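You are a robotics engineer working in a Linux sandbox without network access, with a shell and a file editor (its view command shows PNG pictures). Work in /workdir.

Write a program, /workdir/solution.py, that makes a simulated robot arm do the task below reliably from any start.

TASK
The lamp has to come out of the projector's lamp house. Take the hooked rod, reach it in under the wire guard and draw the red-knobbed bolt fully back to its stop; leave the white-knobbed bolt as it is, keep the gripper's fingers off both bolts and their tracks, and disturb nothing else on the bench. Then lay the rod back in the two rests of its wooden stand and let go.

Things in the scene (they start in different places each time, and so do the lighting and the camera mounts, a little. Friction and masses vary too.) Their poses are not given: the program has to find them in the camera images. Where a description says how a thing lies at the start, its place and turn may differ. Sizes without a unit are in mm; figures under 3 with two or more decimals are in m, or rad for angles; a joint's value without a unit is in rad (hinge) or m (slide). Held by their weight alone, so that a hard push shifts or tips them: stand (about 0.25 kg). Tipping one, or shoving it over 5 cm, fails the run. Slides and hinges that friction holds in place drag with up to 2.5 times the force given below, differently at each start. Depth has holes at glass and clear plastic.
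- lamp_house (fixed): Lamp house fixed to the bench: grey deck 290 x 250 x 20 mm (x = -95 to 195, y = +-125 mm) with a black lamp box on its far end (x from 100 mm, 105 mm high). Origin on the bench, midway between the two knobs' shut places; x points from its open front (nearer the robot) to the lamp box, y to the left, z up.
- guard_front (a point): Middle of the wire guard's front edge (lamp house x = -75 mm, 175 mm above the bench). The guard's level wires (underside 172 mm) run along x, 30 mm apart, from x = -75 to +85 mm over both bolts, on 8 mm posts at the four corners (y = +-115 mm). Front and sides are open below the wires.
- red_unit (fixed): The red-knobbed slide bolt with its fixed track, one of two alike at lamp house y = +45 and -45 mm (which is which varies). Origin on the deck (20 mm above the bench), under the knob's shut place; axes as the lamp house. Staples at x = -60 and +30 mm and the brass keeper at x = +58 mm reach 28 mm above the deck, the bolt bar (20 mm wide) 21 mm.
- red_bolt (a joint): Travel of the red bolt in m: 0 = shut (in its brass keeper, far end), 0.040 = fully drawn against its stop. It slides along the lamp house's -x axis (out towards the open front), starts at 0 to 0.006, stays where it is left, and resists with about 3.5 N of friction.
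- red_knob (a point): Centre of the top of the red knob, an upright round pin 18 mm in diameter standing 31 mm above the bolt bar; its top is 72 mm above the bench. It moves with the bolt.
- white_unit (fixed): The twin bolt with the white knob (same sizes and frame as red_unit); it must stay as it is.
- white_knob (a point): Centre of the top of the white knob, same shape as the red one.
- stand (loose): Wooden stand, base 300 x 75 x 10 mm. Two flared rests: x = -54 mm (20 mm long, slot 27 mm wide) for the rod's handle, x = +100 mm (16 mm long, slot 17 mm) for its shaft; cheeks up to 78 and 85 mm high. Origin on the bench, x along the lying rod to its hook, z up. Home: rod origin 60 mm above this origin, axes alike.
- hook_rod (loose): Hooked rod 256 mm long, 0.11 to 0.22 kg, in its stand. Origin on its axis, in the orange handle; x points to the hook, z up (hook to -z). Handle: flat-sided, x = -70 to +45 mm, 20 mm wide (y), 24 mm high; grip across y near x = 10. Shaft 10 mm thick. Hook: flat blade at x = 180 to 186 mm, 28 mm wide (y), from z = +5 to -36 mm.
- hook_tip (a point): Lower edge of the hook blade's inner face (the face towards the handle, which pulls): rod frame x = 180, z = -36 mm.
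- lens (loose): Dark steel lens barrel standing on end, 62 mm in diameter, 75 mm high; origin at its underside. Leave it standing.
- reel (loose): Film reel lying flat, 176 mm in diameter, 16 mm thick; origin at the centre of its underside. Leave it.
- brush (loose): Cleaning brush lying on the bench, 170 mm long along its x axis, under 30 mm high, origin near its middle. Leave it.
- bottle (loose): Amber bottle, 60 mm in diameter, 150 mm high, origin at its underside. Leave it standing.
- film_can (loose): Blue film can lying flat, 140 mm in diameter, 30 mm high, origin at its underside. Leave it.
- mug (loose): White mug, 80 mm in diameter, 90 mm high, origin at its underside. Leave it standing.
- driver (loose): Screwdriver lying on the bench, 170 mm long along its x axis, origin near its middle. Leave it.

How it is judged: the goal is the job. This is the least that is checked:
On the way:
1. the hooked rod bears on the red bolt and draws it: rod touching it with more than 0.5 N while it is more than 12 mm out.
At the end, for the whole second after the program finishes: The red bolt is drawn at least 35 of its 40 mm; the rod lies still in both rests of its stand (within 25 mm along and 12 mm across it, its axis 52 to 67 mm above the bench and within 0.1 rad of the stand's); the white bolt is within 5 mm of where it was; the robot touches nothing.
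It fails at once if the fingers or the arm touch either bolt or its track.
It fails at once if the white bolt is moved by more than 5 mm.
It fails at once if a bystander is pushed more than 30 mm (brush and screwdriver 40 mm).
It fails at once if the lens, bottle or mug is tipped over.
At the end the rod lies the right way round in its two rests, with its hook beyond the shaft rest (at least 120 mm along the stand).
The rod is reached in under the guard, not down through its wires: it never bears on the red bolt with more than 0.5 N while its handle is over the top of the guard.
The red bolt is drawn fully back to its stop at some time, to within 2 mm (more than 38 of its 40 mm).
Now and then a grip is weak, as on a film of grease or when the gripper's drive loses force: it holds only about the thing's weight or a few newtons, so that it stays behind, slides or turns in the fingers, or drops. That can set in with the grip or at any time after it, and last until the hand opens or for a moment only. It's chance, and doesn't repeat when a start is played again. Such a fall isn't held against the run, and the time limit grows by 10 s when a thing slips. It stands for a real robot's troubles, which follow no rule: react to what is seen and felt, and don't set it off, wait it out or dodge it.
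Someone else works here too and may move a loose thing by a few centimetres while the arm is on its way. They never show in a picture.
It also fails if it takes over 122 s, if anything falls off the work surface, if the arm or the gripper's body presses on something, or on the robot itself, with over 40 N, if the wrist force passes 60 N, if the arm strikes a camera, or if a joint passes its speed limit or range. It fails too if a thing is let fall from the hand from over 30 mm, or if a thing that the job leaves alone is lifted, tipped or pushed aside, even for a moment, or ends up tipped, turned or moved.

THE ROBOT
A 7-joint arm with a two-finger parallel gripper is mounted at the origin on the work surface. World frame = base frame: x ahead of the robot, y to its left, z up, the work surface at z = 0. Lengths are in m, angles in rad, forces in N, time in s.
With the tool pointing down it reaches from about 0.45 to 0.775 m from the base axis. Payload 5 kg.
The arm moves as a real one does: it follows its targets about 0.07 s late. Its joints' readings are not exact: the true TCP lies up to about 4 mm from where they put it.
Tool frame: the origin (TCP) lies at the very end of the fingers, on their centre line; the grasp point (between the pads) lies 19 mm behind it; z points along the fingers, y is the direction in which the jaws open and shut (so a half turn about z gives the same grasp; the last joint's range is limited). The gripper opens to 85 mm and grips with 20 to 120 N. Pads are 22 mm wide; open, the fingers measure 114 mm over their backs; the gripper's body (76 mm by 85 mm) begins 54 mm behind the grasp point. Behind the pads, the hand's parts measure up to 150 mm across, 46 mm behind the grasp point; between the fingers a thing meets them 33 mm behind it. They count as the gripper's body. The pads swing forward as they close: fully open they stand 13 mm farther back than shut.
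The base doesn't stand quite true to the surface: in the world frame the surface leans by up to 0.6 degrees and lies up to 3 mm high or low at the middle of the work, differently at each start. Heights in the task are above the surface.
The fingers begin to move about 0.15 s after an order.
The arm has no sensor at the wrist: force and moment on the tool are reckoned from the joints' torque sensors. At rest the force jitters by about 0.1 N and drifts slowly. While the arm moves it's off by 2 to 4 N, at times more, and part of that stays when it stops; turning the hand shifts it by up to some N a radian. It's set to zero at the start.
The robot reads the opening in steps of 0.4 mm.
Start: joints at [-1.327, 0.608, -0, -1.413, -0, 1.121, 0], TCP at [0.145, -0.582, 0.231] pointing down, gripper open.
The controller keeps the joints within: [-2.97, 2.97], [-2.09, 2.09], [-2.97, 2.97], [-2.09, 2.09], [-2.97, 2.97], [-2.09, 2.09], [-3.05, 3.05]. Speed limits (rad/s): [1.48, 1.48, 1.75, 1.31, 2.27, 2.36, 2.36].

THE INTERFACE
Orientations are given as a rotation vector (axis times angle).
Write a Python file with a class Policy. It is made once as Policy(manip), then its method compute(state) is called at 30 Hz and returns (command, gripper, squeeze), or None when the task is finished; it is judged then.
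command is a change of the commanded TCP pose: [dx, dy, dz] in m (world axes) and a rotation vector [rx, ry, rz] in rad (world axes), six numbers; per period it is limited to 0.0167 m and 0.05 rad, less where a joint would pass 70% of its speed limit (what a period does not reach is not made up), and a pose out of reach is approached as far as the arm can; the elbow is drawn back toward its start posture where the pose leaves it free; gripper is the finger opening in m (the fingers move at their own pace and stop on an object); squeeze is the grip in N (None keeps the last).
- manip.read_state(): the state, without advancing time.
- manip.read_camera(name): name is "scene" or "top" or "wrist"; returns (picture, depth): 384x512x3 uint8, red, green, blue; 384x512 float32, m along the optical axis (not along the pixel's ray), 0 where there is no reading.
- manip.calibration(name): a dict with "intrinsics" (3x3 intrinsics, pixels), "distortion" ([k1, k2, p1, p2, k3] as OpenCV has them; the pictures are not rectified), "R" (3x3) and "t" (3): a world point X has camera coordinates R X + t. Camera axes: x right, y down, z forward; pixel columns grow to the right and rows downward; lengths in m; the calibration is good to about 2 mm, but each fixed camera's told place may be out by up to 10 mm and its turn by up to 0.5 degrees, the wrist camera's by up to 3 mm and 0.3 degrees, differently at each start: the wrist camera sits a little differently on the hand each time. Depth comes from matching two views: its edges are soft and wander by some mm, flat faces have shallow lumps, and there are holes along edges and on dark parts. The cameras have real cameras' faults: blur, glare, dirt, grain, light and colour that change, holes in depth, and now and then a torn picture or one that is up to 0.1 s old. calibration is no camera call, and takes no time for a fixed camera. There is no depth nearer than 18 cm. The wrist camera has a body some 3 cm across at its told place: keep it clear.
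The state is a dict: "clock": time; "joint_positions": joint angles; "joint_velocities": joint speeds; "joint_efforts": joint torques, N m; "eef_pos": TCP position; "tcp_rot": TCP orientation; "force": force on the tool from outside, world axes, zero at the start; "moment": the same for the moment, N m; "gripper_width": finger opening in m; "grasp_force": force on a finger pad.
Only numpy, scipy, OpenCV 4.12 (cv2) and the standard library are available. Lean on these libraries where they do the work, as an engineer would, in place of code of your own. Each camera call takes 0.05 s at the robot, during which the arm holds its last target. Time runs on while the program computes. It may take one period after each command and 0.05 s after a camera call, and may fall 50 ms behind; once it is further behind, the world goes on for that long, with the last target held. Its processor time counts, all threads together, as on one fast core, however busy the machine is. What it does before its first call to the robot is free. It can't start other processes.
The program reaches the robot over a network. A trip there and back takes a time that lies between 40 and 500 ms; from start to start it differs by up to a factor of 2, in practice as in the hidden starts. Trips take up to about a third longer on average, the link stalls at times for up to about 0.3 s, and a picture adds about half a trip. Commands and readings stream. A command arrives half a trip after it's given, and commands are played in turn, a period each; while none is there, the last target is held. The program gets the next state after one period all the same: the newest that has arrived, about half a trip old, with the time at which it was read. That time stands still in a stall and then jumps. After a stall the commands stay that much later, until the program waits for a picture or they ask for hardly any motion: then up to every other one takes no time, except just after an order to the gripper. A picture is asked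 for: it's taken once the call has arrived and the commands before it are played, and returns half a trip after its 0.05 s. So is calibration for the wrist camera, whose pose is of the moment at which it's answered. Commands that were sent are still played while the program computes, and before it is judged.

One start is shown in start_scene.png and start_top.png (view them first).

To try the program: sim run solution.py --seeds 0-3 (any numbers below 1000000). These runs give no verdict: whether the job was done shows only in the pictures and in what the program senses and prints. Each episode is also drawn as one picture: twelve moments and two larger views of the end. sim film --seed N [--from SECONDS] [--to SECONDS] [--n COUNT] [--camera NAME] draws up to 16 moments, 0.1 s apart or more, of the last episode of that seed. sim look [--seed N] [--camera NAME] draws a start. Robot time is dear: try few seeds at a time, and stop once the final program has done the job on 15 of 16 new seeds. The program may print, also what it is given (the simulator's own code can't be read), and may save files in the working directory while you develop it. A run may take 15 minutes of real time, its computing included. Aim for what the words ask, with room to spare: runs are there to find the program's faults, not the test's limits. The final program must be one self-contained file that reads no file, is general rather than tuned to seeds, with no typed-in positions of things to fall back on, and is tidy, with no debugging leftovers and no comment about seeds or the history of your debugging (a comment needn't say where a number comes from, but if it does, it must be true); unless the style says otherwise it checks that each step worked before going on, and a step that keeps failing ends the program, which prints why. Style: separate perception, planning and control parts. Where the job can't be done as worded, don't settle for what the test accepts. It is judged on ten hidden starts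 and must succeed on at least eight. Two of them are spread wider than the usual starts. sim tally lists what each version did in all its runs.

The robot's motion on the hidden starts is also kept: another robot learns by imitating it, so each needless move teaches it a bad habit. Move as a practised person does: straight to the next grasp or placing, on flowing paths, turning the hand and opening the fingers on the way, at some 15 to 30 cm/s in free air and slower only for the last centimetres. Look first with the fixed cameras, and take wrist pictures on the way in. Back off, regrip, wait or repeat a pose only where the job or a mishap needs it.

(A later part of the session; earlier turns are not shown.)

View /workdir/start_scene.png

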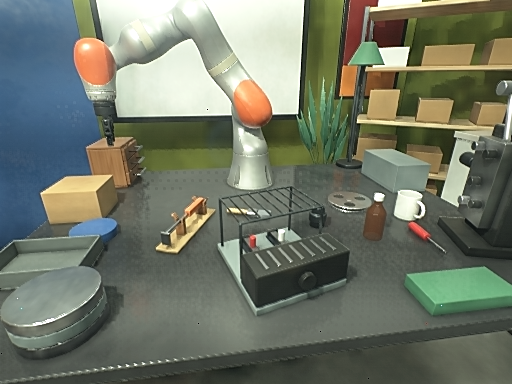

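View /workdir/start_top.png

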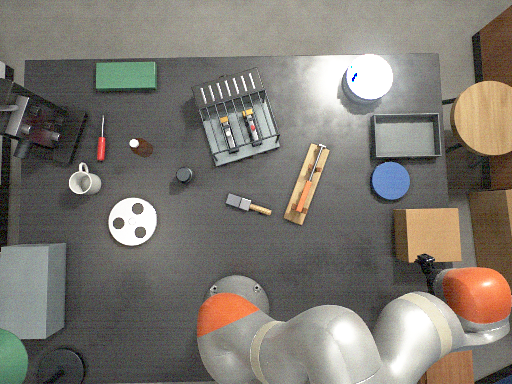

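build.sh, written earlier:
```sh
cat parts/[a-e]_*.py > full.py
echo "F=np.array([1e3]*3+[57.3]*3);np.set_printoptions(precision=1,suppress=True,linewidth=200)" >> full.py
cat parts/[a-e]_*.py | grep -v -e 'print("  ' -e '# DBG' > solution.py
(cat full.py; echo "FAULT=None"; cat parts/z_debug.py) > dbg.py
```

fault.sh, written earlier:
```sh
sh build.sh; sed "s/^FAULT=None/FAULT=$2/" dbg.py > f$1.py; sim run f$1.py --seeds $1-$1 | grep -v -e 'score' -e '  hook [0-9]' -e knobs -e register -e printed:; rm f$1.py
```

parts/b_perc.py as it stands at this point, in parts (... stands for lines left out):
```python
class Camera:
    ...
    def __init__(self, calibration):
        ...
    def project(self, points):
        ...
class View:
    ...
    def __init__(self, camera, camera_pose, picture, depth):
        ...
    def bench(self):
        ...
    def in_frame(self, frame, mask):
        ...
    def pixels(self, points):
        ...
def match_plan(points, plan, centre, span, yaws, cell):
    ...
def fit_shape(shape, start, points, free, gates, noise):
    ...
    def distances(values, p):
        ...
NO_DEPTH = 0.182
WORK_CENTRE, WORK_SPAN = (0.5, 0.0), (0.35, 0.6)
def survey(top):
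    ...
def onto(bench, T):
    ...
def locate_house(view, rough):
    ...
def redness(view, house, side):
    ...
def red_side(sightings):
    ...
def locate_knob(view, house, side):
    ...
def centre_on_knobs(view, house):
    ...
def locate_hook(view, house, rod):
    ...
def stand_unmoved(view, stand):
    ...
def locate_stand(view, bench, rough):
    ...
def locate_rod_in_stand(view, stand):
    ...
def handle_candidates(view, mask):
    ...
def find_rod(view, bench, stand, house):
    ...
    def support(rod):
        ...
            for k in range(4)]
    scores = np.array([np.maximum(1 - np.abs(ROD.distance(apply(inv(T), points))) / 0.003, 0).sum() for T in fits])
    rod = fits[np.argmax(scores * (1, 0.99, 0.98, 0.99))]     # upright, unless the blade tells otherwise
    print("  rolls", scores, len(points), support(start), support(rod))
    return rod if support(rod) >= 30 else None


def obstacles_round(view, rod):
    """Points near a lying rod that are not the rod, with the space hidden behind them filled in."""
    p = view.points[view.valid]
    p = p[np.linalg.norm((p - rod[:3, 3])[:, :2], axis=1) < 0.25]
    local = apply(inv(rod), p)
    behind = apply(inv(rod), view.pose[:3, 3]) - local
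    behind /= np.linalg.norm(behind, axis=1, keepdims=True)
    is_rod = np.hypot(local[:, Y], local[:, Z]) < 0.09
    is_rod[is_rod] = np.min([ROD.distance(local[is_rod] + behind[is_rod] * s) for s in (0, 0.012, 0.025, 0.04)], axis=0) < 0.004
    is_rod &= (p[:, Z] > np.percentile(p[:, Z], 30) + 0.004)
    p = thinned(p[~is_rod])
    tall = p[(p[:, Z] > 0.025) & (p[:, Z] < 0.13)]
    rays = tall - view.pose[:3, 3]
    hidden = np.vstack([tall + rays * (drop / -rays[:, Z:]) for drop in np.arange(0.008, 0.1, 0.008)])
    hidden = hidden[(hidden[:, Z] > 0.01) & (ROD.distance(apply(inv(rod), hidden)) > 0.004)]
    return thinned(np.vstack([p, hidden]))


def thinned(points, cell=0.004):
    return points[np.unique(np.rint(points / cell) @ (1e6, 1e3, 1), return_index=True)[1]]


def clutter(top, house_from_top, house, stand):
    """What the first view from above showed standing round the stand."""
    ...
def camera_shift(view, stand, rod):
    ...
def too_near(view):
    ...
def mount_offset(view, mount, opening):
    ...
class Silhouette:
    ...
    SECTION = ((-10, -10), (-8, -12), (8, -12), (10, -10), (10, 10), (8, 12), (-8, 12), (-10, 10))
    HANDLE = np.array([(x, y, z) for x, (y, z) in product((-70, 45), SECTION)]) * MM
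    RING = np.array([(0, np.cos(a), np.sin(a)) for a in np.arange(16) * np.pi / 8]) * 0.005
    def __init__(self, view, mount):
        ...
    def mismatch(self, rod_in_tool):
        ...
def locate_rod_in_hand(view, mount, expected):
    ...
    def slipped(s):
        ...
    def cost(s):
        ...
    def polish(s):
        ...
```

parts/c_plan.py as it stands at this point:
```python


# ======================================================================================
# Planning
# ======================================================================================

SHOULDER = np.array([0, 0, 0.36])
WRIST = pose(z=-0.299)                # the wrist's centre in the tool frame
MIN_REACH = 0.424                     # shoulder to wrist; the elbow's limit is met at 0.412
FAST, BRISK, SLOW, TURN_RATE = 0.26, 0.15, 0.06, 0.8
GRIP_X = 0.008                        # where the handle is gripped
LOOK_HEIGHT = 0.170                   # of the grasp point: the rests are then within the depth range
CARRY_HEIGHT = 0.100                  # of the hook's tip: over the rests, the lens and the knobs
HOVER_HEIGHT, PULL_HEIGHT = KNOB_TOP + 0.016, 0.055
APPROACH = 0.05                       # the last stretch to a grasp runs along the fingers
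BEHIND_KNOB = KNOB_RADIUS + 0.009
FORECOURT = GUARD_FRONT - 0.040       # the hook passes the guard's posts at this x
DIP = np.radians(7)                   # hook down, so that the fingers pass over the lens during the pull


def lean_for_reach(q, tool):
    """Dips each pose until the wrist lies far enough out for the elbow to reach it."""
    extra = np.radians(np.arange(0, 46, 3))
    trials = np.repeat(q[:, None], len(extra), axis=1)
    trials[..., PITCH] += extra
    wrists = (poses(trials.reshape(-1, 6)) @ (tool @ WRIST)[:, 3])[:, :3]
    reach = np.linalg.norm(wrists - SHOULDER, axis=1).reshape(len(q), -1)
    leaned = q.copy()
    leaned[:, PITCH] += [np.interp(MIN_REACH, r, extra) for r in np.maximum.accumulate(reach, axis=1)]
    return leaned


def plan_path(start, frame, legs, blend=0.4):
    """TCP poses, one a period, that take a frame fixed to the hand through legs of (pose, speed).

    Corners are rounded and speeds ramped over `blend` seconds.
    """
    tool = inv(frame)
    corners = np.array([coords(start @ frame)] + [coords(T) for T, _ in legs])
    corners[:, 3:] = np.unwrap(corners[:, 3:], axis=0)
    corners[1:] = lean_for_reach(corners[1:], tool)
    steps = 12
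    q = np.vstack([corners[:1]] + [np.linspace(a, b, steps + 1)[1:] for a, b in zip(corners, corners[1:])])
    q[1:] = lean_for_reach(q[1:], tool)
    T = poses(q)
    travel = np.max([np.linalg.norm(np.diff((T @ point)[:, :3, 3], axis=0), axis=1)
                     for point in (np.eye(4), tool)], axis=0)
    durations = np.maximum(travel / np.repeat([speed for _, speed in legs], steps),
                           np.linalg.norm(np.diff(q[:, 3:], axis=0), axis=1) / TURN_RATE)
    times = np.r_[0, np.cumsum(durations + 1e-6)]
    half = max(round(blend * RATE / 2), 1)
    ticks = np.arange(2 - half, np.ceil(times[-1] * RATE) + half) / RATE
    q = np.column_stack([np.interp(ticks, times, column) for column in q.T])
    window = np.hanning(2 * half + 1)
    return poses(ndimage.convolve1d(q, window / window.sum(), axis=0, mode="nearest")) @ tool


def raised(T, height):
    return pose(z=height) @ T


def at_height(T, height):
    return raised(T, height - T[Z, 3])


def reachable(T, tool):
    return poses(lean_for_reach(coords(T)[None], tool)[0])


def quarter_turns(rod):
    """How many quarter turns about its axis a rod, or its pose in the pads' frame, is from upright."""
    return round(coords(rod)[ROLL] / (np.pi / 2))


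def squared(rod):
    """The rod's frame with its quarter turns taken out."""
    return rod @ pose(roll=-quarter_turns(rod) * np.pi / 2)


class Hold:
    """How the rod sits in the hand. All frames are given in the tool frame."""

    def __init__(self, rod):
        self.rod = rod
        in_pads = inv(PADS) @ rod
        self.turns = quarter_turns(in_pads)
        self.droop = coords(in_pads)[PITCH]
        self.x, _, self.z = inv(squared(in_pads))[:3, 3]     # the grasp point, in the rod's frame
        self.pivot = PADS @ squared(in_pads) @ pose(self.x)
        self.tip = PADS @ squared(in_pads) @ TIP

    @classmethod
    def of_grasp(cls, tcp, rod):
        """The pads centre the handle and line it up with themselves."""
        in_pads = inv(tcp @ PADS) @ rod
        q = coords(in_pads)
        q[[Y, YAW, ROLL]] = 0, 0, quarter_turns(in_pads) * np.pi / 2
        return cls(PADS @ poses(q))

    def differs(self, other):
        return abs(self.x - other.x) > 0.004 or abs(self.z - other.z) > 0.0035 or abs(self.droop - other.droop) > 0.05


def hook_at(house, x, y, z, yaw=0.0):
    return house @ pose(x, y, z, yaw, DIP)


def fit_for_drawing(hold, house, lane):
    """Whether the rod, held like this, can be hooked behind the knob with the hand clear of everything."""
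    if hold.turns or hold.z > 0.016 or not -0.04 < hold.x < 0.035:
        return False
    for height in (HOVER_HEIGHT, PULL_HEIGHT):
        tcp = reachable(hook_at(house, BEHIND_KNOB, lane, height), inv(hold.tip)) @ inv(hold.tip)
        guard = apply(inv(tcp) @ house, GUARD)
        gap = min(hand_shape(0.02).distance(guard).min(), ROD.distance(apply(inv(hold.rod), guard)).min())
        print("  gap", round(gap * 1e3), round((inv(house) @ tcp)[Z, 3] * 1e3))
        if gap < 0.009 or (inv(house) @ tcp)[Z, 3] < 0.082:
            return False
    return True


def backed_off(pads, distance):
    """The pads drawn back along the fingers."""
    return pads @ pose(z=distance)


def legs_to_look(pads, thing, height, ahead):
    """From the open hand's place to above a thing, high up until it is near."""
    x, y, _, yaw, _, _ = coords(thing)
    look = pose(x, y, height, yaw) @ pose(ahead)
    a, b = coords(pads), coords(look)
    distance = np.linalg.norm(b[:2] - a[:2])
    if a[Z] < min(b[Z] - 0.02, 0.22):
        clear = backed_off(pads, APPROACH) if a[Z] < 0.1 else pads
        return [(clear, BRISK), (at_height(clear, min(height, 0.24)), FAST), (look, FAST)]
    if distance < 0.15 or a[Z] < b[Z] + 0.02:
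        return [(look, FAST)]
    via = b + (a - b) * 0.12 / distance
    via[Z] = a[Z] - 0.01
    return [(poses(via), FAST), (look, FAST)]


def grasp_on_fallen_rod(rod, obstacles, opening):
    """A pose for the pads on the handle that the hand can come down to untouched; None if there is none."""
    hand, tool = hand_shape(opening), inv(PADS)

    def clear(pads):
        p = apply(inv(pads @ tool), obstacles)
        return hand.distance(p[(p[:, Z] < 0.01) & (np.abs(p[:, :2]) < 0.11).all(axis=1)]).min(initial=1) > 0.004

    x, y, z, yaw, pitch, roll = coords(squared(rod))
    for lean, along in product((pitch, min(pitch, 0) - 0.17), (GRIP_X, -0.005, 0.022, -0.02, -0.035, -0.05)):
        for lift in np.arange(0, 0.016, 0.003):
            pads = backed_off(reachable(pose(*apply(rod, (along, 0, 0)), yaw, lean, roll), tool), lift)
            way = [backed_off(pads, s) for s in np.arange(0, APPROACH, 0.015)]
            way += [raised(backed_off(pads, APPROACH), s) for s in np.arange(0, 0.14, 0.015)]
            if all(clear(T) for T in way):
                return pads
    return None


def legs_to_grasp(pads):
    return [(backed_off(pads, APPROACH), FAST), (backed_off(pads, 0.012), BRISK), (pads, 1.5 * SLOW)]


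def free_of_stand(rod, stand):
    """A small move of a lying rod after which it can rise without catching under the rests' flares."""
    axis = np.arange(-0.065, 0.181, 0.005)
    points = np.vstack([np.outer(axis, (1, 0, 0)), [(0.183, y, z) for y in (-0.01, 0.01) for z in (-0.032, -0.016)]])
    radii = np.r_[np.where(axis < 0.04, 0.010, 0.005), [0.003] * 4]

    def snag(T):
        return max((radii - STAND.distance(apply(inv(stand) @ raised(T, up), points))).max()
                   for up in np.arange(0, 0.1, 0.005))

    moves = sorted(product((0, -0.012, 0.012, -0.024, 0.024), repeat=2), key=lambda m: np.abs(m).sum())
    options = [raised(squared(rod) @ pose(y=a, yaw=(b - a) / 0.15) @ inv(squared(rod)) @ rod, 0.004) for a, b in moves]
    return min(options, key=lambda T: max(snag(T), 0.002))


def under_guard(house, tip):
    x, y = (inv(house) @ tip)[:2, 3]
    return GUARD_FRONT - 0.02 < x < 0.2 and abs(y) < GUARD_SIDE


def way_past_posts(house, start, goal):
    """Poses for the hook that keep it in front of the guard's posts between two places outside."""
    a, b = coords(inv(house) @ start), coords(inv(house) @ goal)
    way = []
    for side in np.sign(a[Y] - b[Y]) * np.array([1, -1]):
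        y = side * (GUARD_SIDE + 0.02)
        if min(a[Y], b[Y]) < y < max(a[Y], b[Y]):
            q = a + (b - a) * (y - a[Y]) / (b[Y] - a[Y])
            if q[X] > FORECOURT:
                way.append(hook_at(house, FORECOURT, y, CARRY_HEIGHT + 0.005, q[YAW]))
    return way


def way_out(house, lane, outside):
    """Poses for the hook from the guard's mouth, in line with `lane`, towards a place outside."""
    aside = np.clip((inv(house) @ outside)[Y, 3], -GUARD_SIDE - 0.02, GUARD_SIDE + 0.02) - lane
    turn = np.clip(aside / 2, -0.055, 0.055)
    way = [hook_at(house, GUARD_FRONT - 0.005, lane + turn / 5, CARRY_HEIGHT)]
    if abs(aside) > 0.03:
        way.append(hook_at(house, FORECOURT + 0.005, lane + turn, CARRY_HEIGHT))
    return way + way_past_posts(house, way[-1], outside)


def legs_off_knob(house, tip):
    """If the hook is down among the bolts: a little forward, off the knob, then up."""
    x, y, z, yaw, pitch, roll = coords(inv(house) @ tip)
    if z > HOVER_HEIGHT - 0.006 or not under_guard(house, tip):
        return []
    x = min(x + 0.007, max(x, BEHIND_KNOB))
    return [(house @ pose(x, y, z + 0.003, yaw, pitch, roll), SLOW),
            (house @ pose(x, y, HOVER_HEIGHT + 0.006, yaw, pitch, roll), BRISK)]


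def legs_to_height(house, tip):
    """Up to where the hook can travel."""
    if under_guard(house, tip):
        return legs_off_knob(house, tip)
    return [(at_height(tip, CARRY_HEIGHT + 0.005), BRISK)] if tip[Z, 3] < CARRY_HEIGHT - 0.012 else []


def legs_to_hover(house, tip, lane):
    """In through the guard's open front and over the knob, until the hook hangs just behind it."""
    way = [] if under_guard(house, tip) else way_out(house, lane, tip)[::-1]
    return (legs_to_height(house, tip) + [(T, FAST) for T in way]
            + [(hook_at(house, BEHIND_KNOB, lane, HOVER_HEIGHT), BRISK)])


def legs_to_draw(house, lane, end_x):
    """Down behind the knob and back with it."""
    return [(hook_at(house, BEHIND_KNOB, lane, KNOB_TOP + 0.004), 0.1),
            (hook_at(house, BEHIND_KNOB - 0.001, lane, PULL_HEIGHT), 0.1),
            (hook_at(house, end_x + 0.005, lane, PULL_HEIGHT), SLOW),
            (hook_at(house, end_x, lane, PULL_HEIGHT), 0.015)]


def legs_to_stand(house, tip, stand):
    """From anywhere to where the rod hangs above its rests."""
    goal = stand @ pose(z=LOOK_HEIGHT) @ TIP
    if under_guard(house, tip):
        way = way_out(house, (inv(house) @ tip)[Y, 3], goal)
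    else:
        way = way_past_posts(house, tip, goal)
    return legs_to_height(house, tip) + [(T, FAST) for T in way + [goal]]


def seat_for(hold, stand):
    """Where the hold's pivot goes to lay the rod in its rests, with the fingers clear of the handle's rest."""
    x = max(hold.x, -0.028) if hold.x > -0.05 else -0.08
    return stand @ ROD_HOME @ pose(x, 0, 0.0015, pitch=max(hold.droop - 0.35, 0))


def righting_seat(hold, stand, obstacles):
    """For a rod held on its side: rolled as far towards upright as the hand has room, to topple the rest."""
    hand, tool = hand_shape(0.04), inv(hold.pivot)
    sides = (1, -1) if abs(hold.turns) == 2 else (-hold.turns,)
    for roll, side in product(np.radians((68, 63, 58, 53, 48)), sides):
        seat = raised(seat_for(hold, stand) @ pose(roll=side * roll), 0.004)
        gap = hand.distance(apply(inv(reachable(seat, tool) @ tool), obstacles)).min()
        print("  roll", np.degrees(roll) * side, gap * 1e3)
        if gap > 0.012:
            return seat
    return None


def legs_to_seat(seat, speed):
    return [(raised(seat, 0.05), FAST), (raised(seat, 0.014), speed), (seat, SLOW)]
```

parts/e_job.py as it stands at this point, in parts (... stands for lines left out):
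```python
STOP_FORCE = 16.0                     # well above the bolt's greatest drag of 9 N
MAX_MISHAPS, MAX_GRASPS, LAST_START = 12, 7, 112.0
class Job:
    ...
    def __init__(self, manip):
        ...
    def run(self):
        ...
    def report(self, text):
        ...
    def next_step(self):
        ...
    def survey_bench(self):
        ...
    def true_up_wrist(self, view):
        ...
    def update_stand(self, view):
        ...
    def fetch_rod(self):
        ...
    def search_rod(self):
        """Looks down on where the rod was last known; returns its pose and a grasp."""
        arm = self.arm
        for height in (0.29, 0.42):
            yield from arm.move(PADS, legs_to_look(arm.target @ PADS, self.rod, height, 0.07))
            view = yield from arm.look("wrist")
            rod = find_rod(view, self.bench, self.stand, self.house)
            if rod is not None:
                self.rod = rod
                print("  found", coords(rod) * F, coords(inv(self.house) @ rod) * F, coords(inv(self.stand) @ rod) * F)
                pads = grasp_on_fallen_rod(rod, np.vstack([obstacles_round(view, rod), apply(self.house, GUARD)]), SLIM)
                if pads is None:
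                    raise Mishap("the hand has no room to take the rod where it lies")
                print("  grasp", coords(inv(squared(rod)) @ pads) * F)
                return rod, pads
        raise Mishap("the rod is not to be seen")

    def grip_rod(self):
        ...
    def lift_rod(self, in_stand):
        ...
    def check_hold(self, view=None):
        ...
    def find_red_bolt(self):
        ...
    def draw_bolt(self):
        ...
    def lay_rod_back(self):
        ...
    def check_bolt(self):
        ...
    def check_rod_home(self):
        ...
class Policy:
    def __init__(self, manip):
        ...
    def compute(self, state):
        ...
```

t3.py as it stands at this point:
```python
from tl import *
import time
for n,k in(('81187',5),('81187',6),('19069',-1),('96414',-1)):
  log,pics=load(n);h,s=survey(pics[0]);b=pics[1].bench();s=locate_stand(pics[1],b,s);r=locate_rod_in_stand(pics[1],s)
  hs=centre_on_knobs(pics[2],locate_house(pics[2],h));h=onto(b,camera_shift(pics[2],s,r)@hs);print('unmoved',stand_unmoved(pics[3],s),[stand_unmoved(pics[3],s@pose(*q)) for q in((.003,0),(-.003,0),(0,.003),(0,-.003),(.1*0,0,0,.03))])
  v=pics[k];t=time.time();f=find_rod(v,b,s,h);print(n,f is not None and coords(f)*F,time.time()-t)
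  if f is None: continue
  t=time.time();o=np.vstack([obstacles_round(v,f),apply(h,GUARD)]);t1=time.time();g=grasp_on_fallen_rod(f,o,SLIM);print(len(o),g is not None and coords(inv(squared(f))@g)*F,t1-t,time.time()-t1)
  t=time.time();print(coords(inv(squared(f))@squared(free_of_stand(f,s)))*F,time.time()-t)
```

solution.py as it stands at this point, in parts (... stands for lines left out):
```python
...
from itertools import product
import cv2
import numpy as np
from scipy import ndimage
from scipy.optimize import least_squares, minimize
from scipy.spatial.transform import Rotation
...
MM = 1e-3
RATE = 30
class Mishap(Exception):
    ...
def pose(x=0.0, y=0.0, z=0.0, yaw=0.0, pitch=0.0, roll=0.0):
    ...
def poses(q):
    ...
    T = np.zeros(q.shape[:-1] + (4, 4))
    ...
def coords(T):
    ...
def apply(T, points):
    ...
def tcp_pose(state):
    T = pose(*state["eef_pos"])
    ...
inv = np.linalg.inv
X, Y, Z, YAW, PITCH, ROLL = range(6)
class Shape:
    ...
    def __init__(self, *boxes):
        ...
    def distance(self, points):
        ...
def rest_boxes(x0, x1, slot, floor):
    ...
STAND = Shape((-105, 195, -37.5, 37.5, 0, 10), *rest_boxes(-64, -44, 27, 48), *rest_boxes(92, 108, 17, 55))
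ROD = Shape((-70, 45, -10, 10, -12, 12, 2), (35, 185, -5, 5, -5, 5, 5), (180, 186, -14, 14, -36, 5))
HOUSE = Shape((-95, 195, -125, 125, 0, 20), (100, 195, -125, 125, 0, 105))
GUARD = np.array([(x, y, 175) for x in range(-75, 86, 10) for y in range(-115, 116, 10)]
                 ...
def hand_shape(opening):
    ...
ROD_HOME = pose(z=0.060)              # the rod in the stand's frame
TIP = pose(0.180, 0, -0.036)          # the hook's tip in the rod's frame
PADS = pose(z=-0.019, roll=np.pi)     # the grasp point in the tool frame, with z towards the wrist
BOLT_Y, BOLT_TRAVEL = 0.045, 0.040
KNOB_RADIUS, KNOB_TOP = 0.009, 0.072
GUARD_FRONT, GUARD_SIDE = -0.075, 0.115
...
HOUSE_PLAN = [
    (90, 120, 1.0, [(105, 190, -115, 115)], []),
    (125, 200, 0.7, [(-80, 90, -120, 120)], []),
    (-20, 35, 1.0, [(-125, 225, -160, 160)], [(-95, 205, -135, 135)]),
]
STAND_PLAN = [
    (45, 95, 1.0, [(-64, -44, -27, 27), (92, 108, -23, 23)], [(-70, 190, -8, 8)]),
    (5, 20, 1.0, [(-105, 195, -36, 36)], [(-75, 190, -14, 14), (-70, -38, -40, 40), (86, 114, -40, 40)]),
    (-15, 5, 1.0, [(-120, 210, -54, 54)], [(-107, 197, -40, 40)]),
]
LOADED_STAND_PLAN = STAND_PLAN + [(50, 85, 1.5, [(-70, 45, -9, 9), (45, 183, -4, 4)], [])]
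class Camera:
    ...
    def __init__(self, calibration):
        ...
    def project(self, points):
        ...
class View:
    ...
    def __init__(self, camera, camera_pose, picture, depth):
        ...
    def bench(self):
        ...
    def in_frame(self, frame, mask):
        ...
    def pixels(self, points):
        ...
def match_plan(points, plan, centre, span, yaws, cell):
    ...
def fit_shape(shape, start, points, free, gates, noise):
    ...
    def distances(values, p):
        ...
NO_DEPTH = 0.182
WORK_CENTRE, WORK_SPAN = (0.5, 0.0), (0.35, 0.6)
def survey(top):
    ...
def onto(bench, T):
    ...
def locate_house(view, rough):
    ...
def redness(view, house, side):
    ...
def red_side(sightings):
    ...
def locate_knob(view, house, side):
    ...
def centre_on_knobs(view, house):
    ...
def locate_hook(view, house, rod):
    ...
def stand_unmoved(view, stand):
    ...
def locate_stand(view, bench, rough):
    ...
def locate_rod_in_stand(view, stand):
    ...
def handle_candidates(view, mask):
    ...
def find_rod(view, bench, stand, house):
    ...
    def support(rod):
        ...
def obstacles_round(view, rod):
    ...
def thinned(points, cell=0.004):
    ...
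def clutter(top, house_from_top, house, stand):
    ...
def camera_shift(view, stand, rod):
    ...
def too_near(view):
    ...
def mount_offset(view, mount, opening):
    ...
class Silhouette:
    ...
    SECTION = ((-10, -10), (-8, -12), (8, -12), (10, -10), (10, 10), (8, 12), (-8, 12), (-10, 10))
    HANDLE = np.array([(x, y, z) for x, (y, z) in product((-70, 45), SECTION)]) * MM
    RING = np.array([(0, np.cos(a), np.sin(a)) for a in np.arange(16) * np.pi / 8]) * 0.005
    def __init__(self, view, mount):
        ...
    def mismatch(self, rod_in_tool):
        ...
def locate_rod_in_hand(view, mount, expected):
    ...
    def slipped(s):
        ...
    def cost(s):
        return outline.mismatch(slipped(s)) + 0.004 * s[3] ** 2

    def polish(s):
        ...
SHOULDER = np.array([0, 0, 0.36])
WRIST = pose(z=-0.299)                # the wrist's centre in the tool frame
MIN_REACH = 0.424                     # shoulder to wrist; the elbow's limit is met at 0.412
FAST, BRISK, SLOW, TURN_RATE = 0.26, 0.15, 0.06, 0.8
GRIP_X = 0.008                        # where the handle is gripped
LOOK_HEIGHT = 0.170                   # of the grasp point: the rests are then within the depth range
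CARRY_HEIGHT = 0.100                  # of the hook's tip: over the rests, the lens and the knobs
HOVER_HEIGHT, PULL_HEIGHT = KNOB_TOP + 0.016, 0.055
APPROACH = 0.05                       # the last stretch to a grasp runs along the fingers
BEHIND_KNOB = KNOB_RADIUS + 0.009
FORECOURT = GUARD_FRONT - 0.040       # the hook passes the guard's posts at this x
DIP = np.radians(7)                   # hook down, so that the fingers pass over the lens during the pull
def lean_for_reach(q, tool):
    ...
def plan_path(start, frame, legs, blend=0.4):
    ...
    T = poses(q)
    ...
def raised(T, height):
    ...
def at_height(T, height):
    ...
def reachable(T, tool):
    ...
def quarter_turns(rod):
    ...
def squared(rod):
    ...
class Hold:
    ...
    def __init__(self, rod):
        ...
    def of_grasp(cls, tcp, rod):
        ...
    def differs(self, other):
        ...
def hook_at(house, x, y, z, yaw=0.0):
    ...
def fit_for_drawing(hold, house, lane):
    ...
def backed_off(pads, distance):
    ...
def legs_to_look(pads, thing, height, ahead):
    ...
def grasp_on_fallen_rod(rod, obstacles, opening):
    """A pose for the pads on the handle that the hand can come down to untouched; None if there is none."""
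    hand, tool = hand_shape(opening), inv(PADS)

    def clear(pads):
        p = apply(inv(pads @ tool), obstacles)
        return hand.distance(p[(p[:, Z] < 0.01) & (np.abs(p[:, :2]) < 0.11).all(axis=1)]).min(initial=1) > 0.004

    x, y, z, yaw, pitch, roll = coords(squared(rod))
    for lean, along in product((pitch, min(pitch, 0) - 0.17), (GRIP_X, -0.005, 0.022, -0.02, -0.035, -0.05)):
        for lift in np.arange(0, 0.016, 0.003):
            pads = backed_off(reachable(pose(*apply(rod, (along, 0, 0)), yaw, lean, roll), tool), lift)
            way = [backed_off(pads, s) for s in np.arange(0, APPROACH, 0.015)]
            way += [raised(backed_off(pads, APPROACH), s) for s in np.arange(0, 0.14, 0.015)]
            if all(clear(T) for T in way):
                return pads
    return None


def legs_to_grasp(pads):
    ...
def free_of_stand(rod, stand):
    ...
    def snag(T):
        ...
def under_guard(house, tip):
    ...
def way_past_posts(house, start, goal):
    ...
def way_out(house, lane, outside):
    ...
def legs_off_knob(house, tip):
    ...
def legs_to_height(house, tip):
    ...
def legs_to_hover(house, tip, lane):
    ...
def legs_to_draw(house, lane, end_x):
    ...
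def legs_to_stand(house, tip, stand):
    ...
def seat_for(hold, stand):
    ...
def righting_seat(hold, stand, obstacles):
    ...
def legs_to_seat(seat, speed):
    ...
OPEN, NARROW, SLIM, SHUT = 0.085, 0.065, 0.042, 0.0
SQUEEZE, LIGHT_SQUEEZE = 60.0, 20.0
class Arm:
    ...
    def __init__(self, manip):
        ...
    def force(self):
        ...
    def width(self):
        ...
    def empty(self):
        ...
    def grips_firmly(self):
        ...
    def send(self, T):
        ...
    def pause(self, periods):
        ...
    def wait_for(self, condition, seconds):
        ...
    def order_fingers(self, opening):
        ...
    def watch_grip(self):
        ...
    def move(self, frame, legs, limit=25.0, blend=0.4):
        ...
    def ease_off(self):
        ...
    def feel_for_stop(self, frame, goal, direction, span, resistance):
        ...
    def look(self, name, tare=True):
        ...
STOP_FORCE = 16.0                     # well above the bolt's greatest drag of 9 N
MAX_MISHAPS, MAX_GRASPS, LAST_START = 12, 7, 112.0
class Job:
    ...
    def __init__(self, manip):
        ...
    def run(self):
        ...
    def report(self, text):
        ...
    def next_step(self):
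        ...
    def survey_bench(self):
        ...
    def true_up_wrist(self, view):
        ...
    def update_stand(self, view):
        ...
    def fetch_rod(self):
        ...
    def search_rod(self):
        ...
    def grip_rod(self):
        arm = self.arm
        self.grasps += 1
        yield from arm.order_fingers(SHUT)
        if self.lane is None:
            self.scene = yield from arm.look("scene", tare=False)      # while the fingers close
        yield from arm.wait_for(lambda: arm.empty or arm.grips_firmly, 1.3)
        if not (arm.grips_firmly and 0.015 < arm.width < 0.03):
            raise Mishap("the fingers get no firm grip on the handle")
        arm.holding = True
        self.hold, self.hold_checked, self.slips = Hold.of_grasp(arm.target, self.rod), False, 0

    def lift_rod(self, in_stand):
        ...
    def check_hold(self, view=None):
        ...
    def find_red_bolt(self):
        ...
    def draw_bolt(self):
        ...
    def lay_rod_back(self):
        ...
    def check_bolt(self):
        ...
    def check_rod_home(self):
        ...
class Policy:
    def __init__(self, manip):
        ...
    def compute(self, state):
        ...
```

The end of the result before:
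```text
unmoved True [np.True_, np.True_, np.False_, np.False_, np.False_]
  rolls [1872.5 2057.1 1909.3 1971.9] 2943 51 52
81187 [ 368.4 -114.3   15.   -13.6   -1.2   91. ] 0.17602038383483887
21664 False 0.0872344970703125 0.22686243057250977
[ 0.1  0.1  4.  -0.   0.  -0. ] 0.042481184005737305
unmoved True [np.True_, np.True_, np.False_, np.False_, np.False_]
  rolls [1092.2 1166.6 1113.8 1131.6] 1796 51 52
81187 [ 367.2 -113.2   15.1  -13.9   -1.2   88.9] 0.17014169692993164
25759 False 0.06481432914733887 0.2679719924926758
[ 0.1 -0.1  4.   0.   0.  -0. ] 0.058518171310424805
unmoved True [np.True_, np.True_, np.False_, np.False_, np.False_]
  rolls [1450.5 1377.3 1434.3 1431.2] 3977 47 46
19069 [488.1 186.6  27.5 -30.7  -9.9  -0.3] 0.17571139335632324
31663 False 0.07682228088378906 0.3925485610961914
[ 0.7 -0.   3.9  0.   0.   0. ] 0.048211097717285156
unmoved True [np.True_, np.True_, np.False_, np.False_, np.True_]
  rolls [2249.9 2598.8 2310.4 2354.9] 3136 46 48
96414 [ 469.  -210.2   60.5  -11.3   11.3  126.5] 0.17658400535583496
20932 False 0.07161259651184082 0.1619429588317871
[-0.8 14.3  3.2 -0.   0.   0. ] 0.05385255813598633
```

```bash
cd /workdir; cat > ed.py <<'E'
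def sub(f,*pairs):
    s=open(f).read()
    for a,b in pairs:
        assert a in s,(f,a); s=s.replace(a,b)
    open(f,'w').write(s)
def cut(f,a,b,new):
    s=open(f).read();i=s.index(a);j=s.index(b,i) if b else len(s);open(f,'w').write(s[:i]+new+s[j:])
A,B,C,D,E='parts/a_head.py','parts/b_perc.py','parts/c_plan.py','parts/d_ctrl.py','parts/e_job.py'
E
python3 - <<'E'
from ed import *
cut(B,'def obstacles_round','def thinned','''def obstacles_round(view, bench, rod):
    """Points of the things round a lying rod, with the space hidden behind them filled in."""
    p = view.points[view.solid]
    p = p[(np.linalg.norm((p - rod[:3, 3])[:, :2], axis=1) < 0.25) & (apply(inv(bench), p)[:, Z] > 0.007)]
    p = thinned(p[ROD.distance(apply(inv(rod), p)) > 0.008])
    tall = p[(p[:, Z] > 0.025) & (p[:, Z] < 0.13)]
    rays = tall - view.pose[:3, 3]
    hidden = np.vstack([tall + rays * (drop / -rays[:, Z:]) for drop in np.arange(0.008, 0.1, 0.008)])
    return thinned(np.vstack([p, hidden[hidden[:, Z] > 0.015]]))


''')
sub(B,("    return points[np.unique(np.rint(points / cell) @ (1e6, 1e3, 1), return_index=True)[1]]","    return points[np.unique(np.rint(points / cell) @ (1e6, 1e3, 1), return_index=True)[1]]"))
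sub(C,("def grasp_on_fallen_rod(rod, obstacles, opening):","def grasp_on_fallen_rod(rod, bench, obstacles, opening):"),
('''        p = apply(inv(pads @ tool), obstacles)
        return hand''','''        if apply(inv(bench) @ pads @ tool, fingertips)[:, Z].min() < 0.003:
            return False
        p = apply(inv(pads @ tool), obstacles)
        return hand'''),(".min(initial=1) > 0.004",".min(initial=1) > 0.005"),
("    hand, tool = hand_shape(opening), inv(PADS)\n","    hand, tool = hand_shape(opening), inv(PADS)\n    fingertips = [(x, y, 0) for x in (-0.011, 0.011) for y in (-opening / 2 - 0.007, opening / 2 + 0.007)]\n"),
("np.arange(0, 0.016, 0.003)","np.arange(0, 0.019, 0.002)"))
sub(E,("pads = grasp_on_fallen_rod(rod, np.vstack([obstacles_round(view, rod), apply(self.house, GUARD)]), SLIM)","obstacles = np.vstack([obstacles_round(view, self.bench, rod), apply(self.house, GUARD)])\n                pads = grasp_on_fallen_rod(rod, self.bench, obstacles, SLIM)"))
sub('t3.py',("obstacles_round(v,f)","obstacles_round(v,b,f)"),("rod(f,o,","rod(f,b,o,"))
E
sh build.sh; python3 t3.py | grep -v -e score -e knobs -e regis -e '  rod' -e unmoved -e rolls
```

```text
81187 [ 368.4 -114.3   15.   -13.6   -1.2   91. ] 0.20896291732788086
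6185 [-16.7  -0.   15.7  -0.2  12.   -0. ] 0.026179790496826172 0.03167128562927246
[ 0.1  0.1  4.  -0.   0.  -0. ] 0.04976797103881836
81187 [ 367.2 -113.2   15.1  -13.9   -1.2   88.9] 0.17581391334533691
6740 [-17.    0.   13.7   0.2  12.3   0. ] 0.01733112335205078 0.03061079978942871
[ 0.1 -0.1  4.   0.   0.  -0. ] 0.052175283432006836
19069 [488.1 186.6  27.5 -30.7  -9.9  -0.3] 0.17668437957763672
9663 False 0.02221059799194336 0.22403764724731445
[ 0.7 -0.   3.9  0.   0.   0. ] 0.044071197509765625
96414 [ 469.  -210.2   60.5  -11.3   11.3  126.5] 0.15746521949768066
5110 [ 8. -0.  0. -0.  0.  0.] 0.017333269119262695 0.004858970642089844
[-0.8 14.3  3.2 -0.   0.   0. ] 0.044560909271240234
```

```bash
cd /workdir; python3 - <<'E'
from ed import *
sub(C,('''    for lean, along in product((pitch, min(pitch, 0) - 0.17), (GRIP_X, -0.005, 0.022, -0.02, -0.035, -0.05)):
        for lift in np.arange(0, 0.019, 0.002):
''','''    on_handle = product((pitch, pitch - 0.17), (GRIP_X, -0.005, 0.022, -0.02, -0.035, -0.05))
    on_shaft = product((pitch, pitch - 0.17, pitch - 0.35), (0.062,))
    for lean, along in (*on_handle, *on_shaft):
        for lift in np.arange(0, 0.019 if along < 0.045 else 0.013, 0.002):
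'''),("A pose for the pads on the handle that the hand can come down to untouched; None if there is none.","A pose for the pads, on the handle or else the shaft, that the hand can come down to untouched, or None."))
sub(B,("+ 0.004 * s[3] ** 2","+ 0.004 * s[3] ** 2 + 0.0003 * abs(s[0])"))
sub(E,("arm.grips_firmly and 0.015 < arm.width < 0.03","arm.grips_firmly and not arm.empty and arm.width < 0.03"),("no firm grip on the handle","no firm grip on the rod"))
E
sh build.sh; python3 t3.py | grep -A1 19069;  sh fault.sh 20 "('y>-200',.03,10)"; sh fault.sh 21 "('x>-40 and abs(y)<60',.03,10)"; sh fault.sh 22 "('drawn and y<-100',.0205,4)"
```

```text
19069 [488.1 186.6  27.5 -30.7  -9.9  -0.3] 0.18650317192077637
9663 [61.   0.   5.9 -0.  -9.7  0. ] 0.02773451805114746 0.3049938678741455
seed 20: ran (39.54 s, 1.01 s of it while the program computed)
  peaks (forces smoothed over 0.04 s; joint_speed as a share of its limit): {'wrist_N': 21.0, 'joint_speed': 0.5}
    data/run_9485089065.pkl
      stand [ 407.4 -277.8    5.2  -21.1   -0.5   -0.1]
      rod 5413 5416 [-5.2 -0.1 59.7 -0.   0.   0. ]
      grip 0.019062000000000003 58.32222104072571 5.6833
      in hand [-0.3 -0.2 -0.1 -0.2] 0.042 0.054
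      house [639.9 -59.    5.7  16.3  -0.3  -0.4] from top [ 6.3  0.3 -2.3  0.5 -0.4  0.4] 0.045
      gap 34 126
      gap 27 93
    FAULT ('y>-200', 0.03, 10) 7.7667
      8.2 s: the grip faltered
      rolls [1838.8 1934.6 1893.4 2043.4] 2551 51 52
      found [ 372.7 -172.7   15.5   -9.4   -1.2  -91.7] [-288.3  -34.    11.1  -25.8   -0.8  -91.5] [-70.1  85.5  11.1  11.6  -0.8 -91.5]
      grasp [-46.3   0.   15.6   0.4  13.5   0. ]
      grip 0.022239000000000002 59.364593625068665 13.3167
      in hand [ 1.2 -2.2  2.6 -0.1] 0.03 0.109
      in hand [ 1.2 -2.4  2.5 -0.2] 0.029 0.109
      stand moved [-0.3  0.2 -0.   1.5  0.   0. ]
      roll 68.0 -9.873484279315795
      roll 63.0 13.894072936883287
      rod 5330 5339 [18.8 -0.1 59.6  0.4  0.   0. ]
      grip 0.019062000000000003 59.28667187690735 25.05
      in hand [-0.3  0.2  0.3 -0.2] 0.044 0.055
      gap 34 126
      gap 27 93
      hook error [ 0.2 -1.4  0.4] [-156.3   45.   145.7   -0.     7.    -0. ] 29.3083
      stop 16.2 -1.9 32.0667
      in hand [-0.6  0.3  0.3 -0.2] 0.043 0.058
      knob [-41.4  44.3]
      rod 5499 5511 [-0.2  0.8 59.5 -0.3  0.   0. ]
     38.1 s: the red bolt is drawn and the rod is back in its stand
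    q4 -2.056
seed 20 drawn, picture: /workdir/pics/film_31_20.png
1 run
seed 21: ran (20.15 s, 2.34 s of it while the program computed)
  peaks (forces smoothed over 0.04 s; joint_speed as a share of its limit): {'wrist_N': 6.86, 'joint_speed': 0.5}
    data/run_9527931852.pkl
      stand [ 419.8 -267.5    6.2   -4.8    0.3   -0.5]
      rod 5293 5298 [-2.2  0.8 59.8 -0.5  0.   0. ]
      grip 0.019062000000000003 58.81985127925873 6.1333
      in hand [-1.1 -0.8 -0.9  0.1] 0.041 0.051
      house [660.1 100.4   1.9  -1.4   0.3  -0.5] from top [ -7.1 -14.1  -8.8   1.1   0.1  -0.5] 0.045
      gap 34 126
      gap 27 93
    FAULT ('x>-40 and abs(y)<60', 0.03, 10) 9.8333
     11.5 s: the rod has left the fingers
      rolls [1206.5 1373.4 1217.5 1373.3] 3490 41 39
      found [460.7 102.3  21.   -3.2  -5.1  91.1] [-199.5   -3.2   17.9   -1.8   -5.4   91.6] [  9.8 371.8  17.9   1.6  -5.4  91.6]
     13.4 s: the hand has no room to take the rod where it lies
      rolls [1790.2 1946.2 1838.7 1978.3] 3897 49 49
      found [461.6 104.2  20.7  -4.9  -5.2 -91. ] [-198.6   -1.2   17.7   -3.6   -5.5  -90.5] [ 10.6 373.8  17.7  -0.2  -5.5 -90.5]
     15.2 s: the hand has no room to take the rod where it lies
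      rolls [1766.8 1937.7 1827.4 1977.6] 3849 49 50
      found [461.2 104.   20.8  -4.9  -5.1 -90.2] [-199.    -1.4   17.8   -3.5   -5.4  -89.7] [ 10.2 373.5  17.8  -0.1  -5.4 -89.7]
     16.7 s: the hand has no room to take the rod where it lies
      rolls [1811.5 1969.4 1864.6 2008.5] 3980 50 50
      found [461.2 104.2  20.8  -5.   -5.1 -91.7] [-199.1   -1.3   17.8   -3.6   -5.4  -91.2] [ 10.2 373.7  17.8  -0.2  -5.4 -91.2]
     18.3 s: the hand has no room to take the rod where it lies
     18.3 s: giving up, as the hand has no room to take the rod where it lies
    q4 -2.055
seed 21 drawn, picture: /workdir/pics/film_32_21.png
1 run
seed 22: ran (32.06 s, 1.21 s of it while the program computed)
  peaks (forces smoothed over 0.04 s; joint_speed as a share of its limit): {'wrist_N': 21.65, 'joint_speed': 0.38}
    data/run_9549948315.pkl
      stand [ 495.6 -218.6    0.5  -20.    -0.2   -0.2]
      rod 5181 5188 [ 5.   0.4 59.7 -0.2  0.   0. ]
      grip 0.019062000000000003 58.853373527526855 6.4333
      in hand [-1.8 -2.1 -1.3  0. ] 0.041 0.053
      house [680.9   4.1  -0.1  31.9   0.1  -0.2] from top [ 2.  -2.9 -3.3  1.  -0.1 -0.2] 0.045
      gap 34 126
      gap 27 93
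      hook error [-1.5  2.7 -4.8] [-156.3   45.   145.7   -0.     7.     0. ] 11.2333
      stop 16.6 -1.9 13.95
    FAULT ('drawn and y<-100', 0.0205, 4) 15.325
     15.9 s: the grip faltered
      rolls [2549.4 2815.4 2540.  2618.6] 3682 51 51
      found [ 461.  -209.8   62.1   -6.1   14.6  128.3] [-299.8  -65.5   61.6  -37.9   14.7  128.5] [-35.3  -3.7  61.6  14.   14.7 128.5]
      grasp [ 8. -0. 18.  0. -0. -0.]
      grip 0.022239000000000002 61.39018177986145 21.575
      in hand [ 5.  -2.4 -0.7 -0.4] 0.052 0.148
     23.7 s: the rod has shifted in the fingers
      hold 0.0030494694990105655 0.02046206171683484 -0.011821852426894264
      in hand [ 0.2  0.4  0.7 -0.1] 0.046 0.053
      stand moved [-0.2 -3.2 -0.   1.4  0.   0. ]
      roll -68.0 -79.78174146865176
      roll -63.0 -59.2231929046844
      roll -58.00000000000001 -36.56647850311274
      roll -53.0 -14.157640062431225
      roll -48.00000000000001 8.233017074446721
     25.7 s: the hand has no room to turn the rod upright
      in hand [ 0.2  0.4  0.8 -0.1] 0.039 0.051
      in hand [-0.4 -0.8 -0.5 -0.2] 0.044 0.055
      roll -68.0 -79.78174146865176
      roll -63.0 -59.2231929046844
      roll -58.00000000000001 -36.56647850311274
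      roll -53.0 -14.157640062431225
      roll -48.00000000000001 8.233017074446721
     27.5 s: the hand has no room to turn the rod upright
      in hand [ 0.   0.2  1.  -0.2] 0.044 0.056
      in hand [-0.2 -0.5  0.1 -0.1] 0.042 0.051
      roll -68.0 -79.78174146865176
      roll -63.0 -59.2231929046844
      roll -58.00000000000001 -36.56647850311274
      roll -53.0 -14.157640062431225
      roll -48.00000000000001 8.233017074446721
     29.0 s: the hand has no room to turn the rod upright
      in hand [ 0.1  0.3  1.1 -0.1] 0.041 0.057
      in hand [-0.   0.4  0.8 -0.2] 0.042 0.052
      roll -68.0 -79.78174146865176
      roll -63.0 -59.2231929046844
      roll -58.00000000000001 -36.56647850311274
      roll -53.0 -14.157640062431225
      roll -48.00000000000001 8.233017074446721
     30.6 s: the hand has no room to turn the rod upright
     30.6 s: giving up, as the hand has no room to turn the rod upright
    q4 -1.838
seed 22 drawn, picture: /workdir/pics/film_33_22.png
1 run
```

View /workdir/pics/film_31_20.png

View /workdir/pics/film_32_21.png

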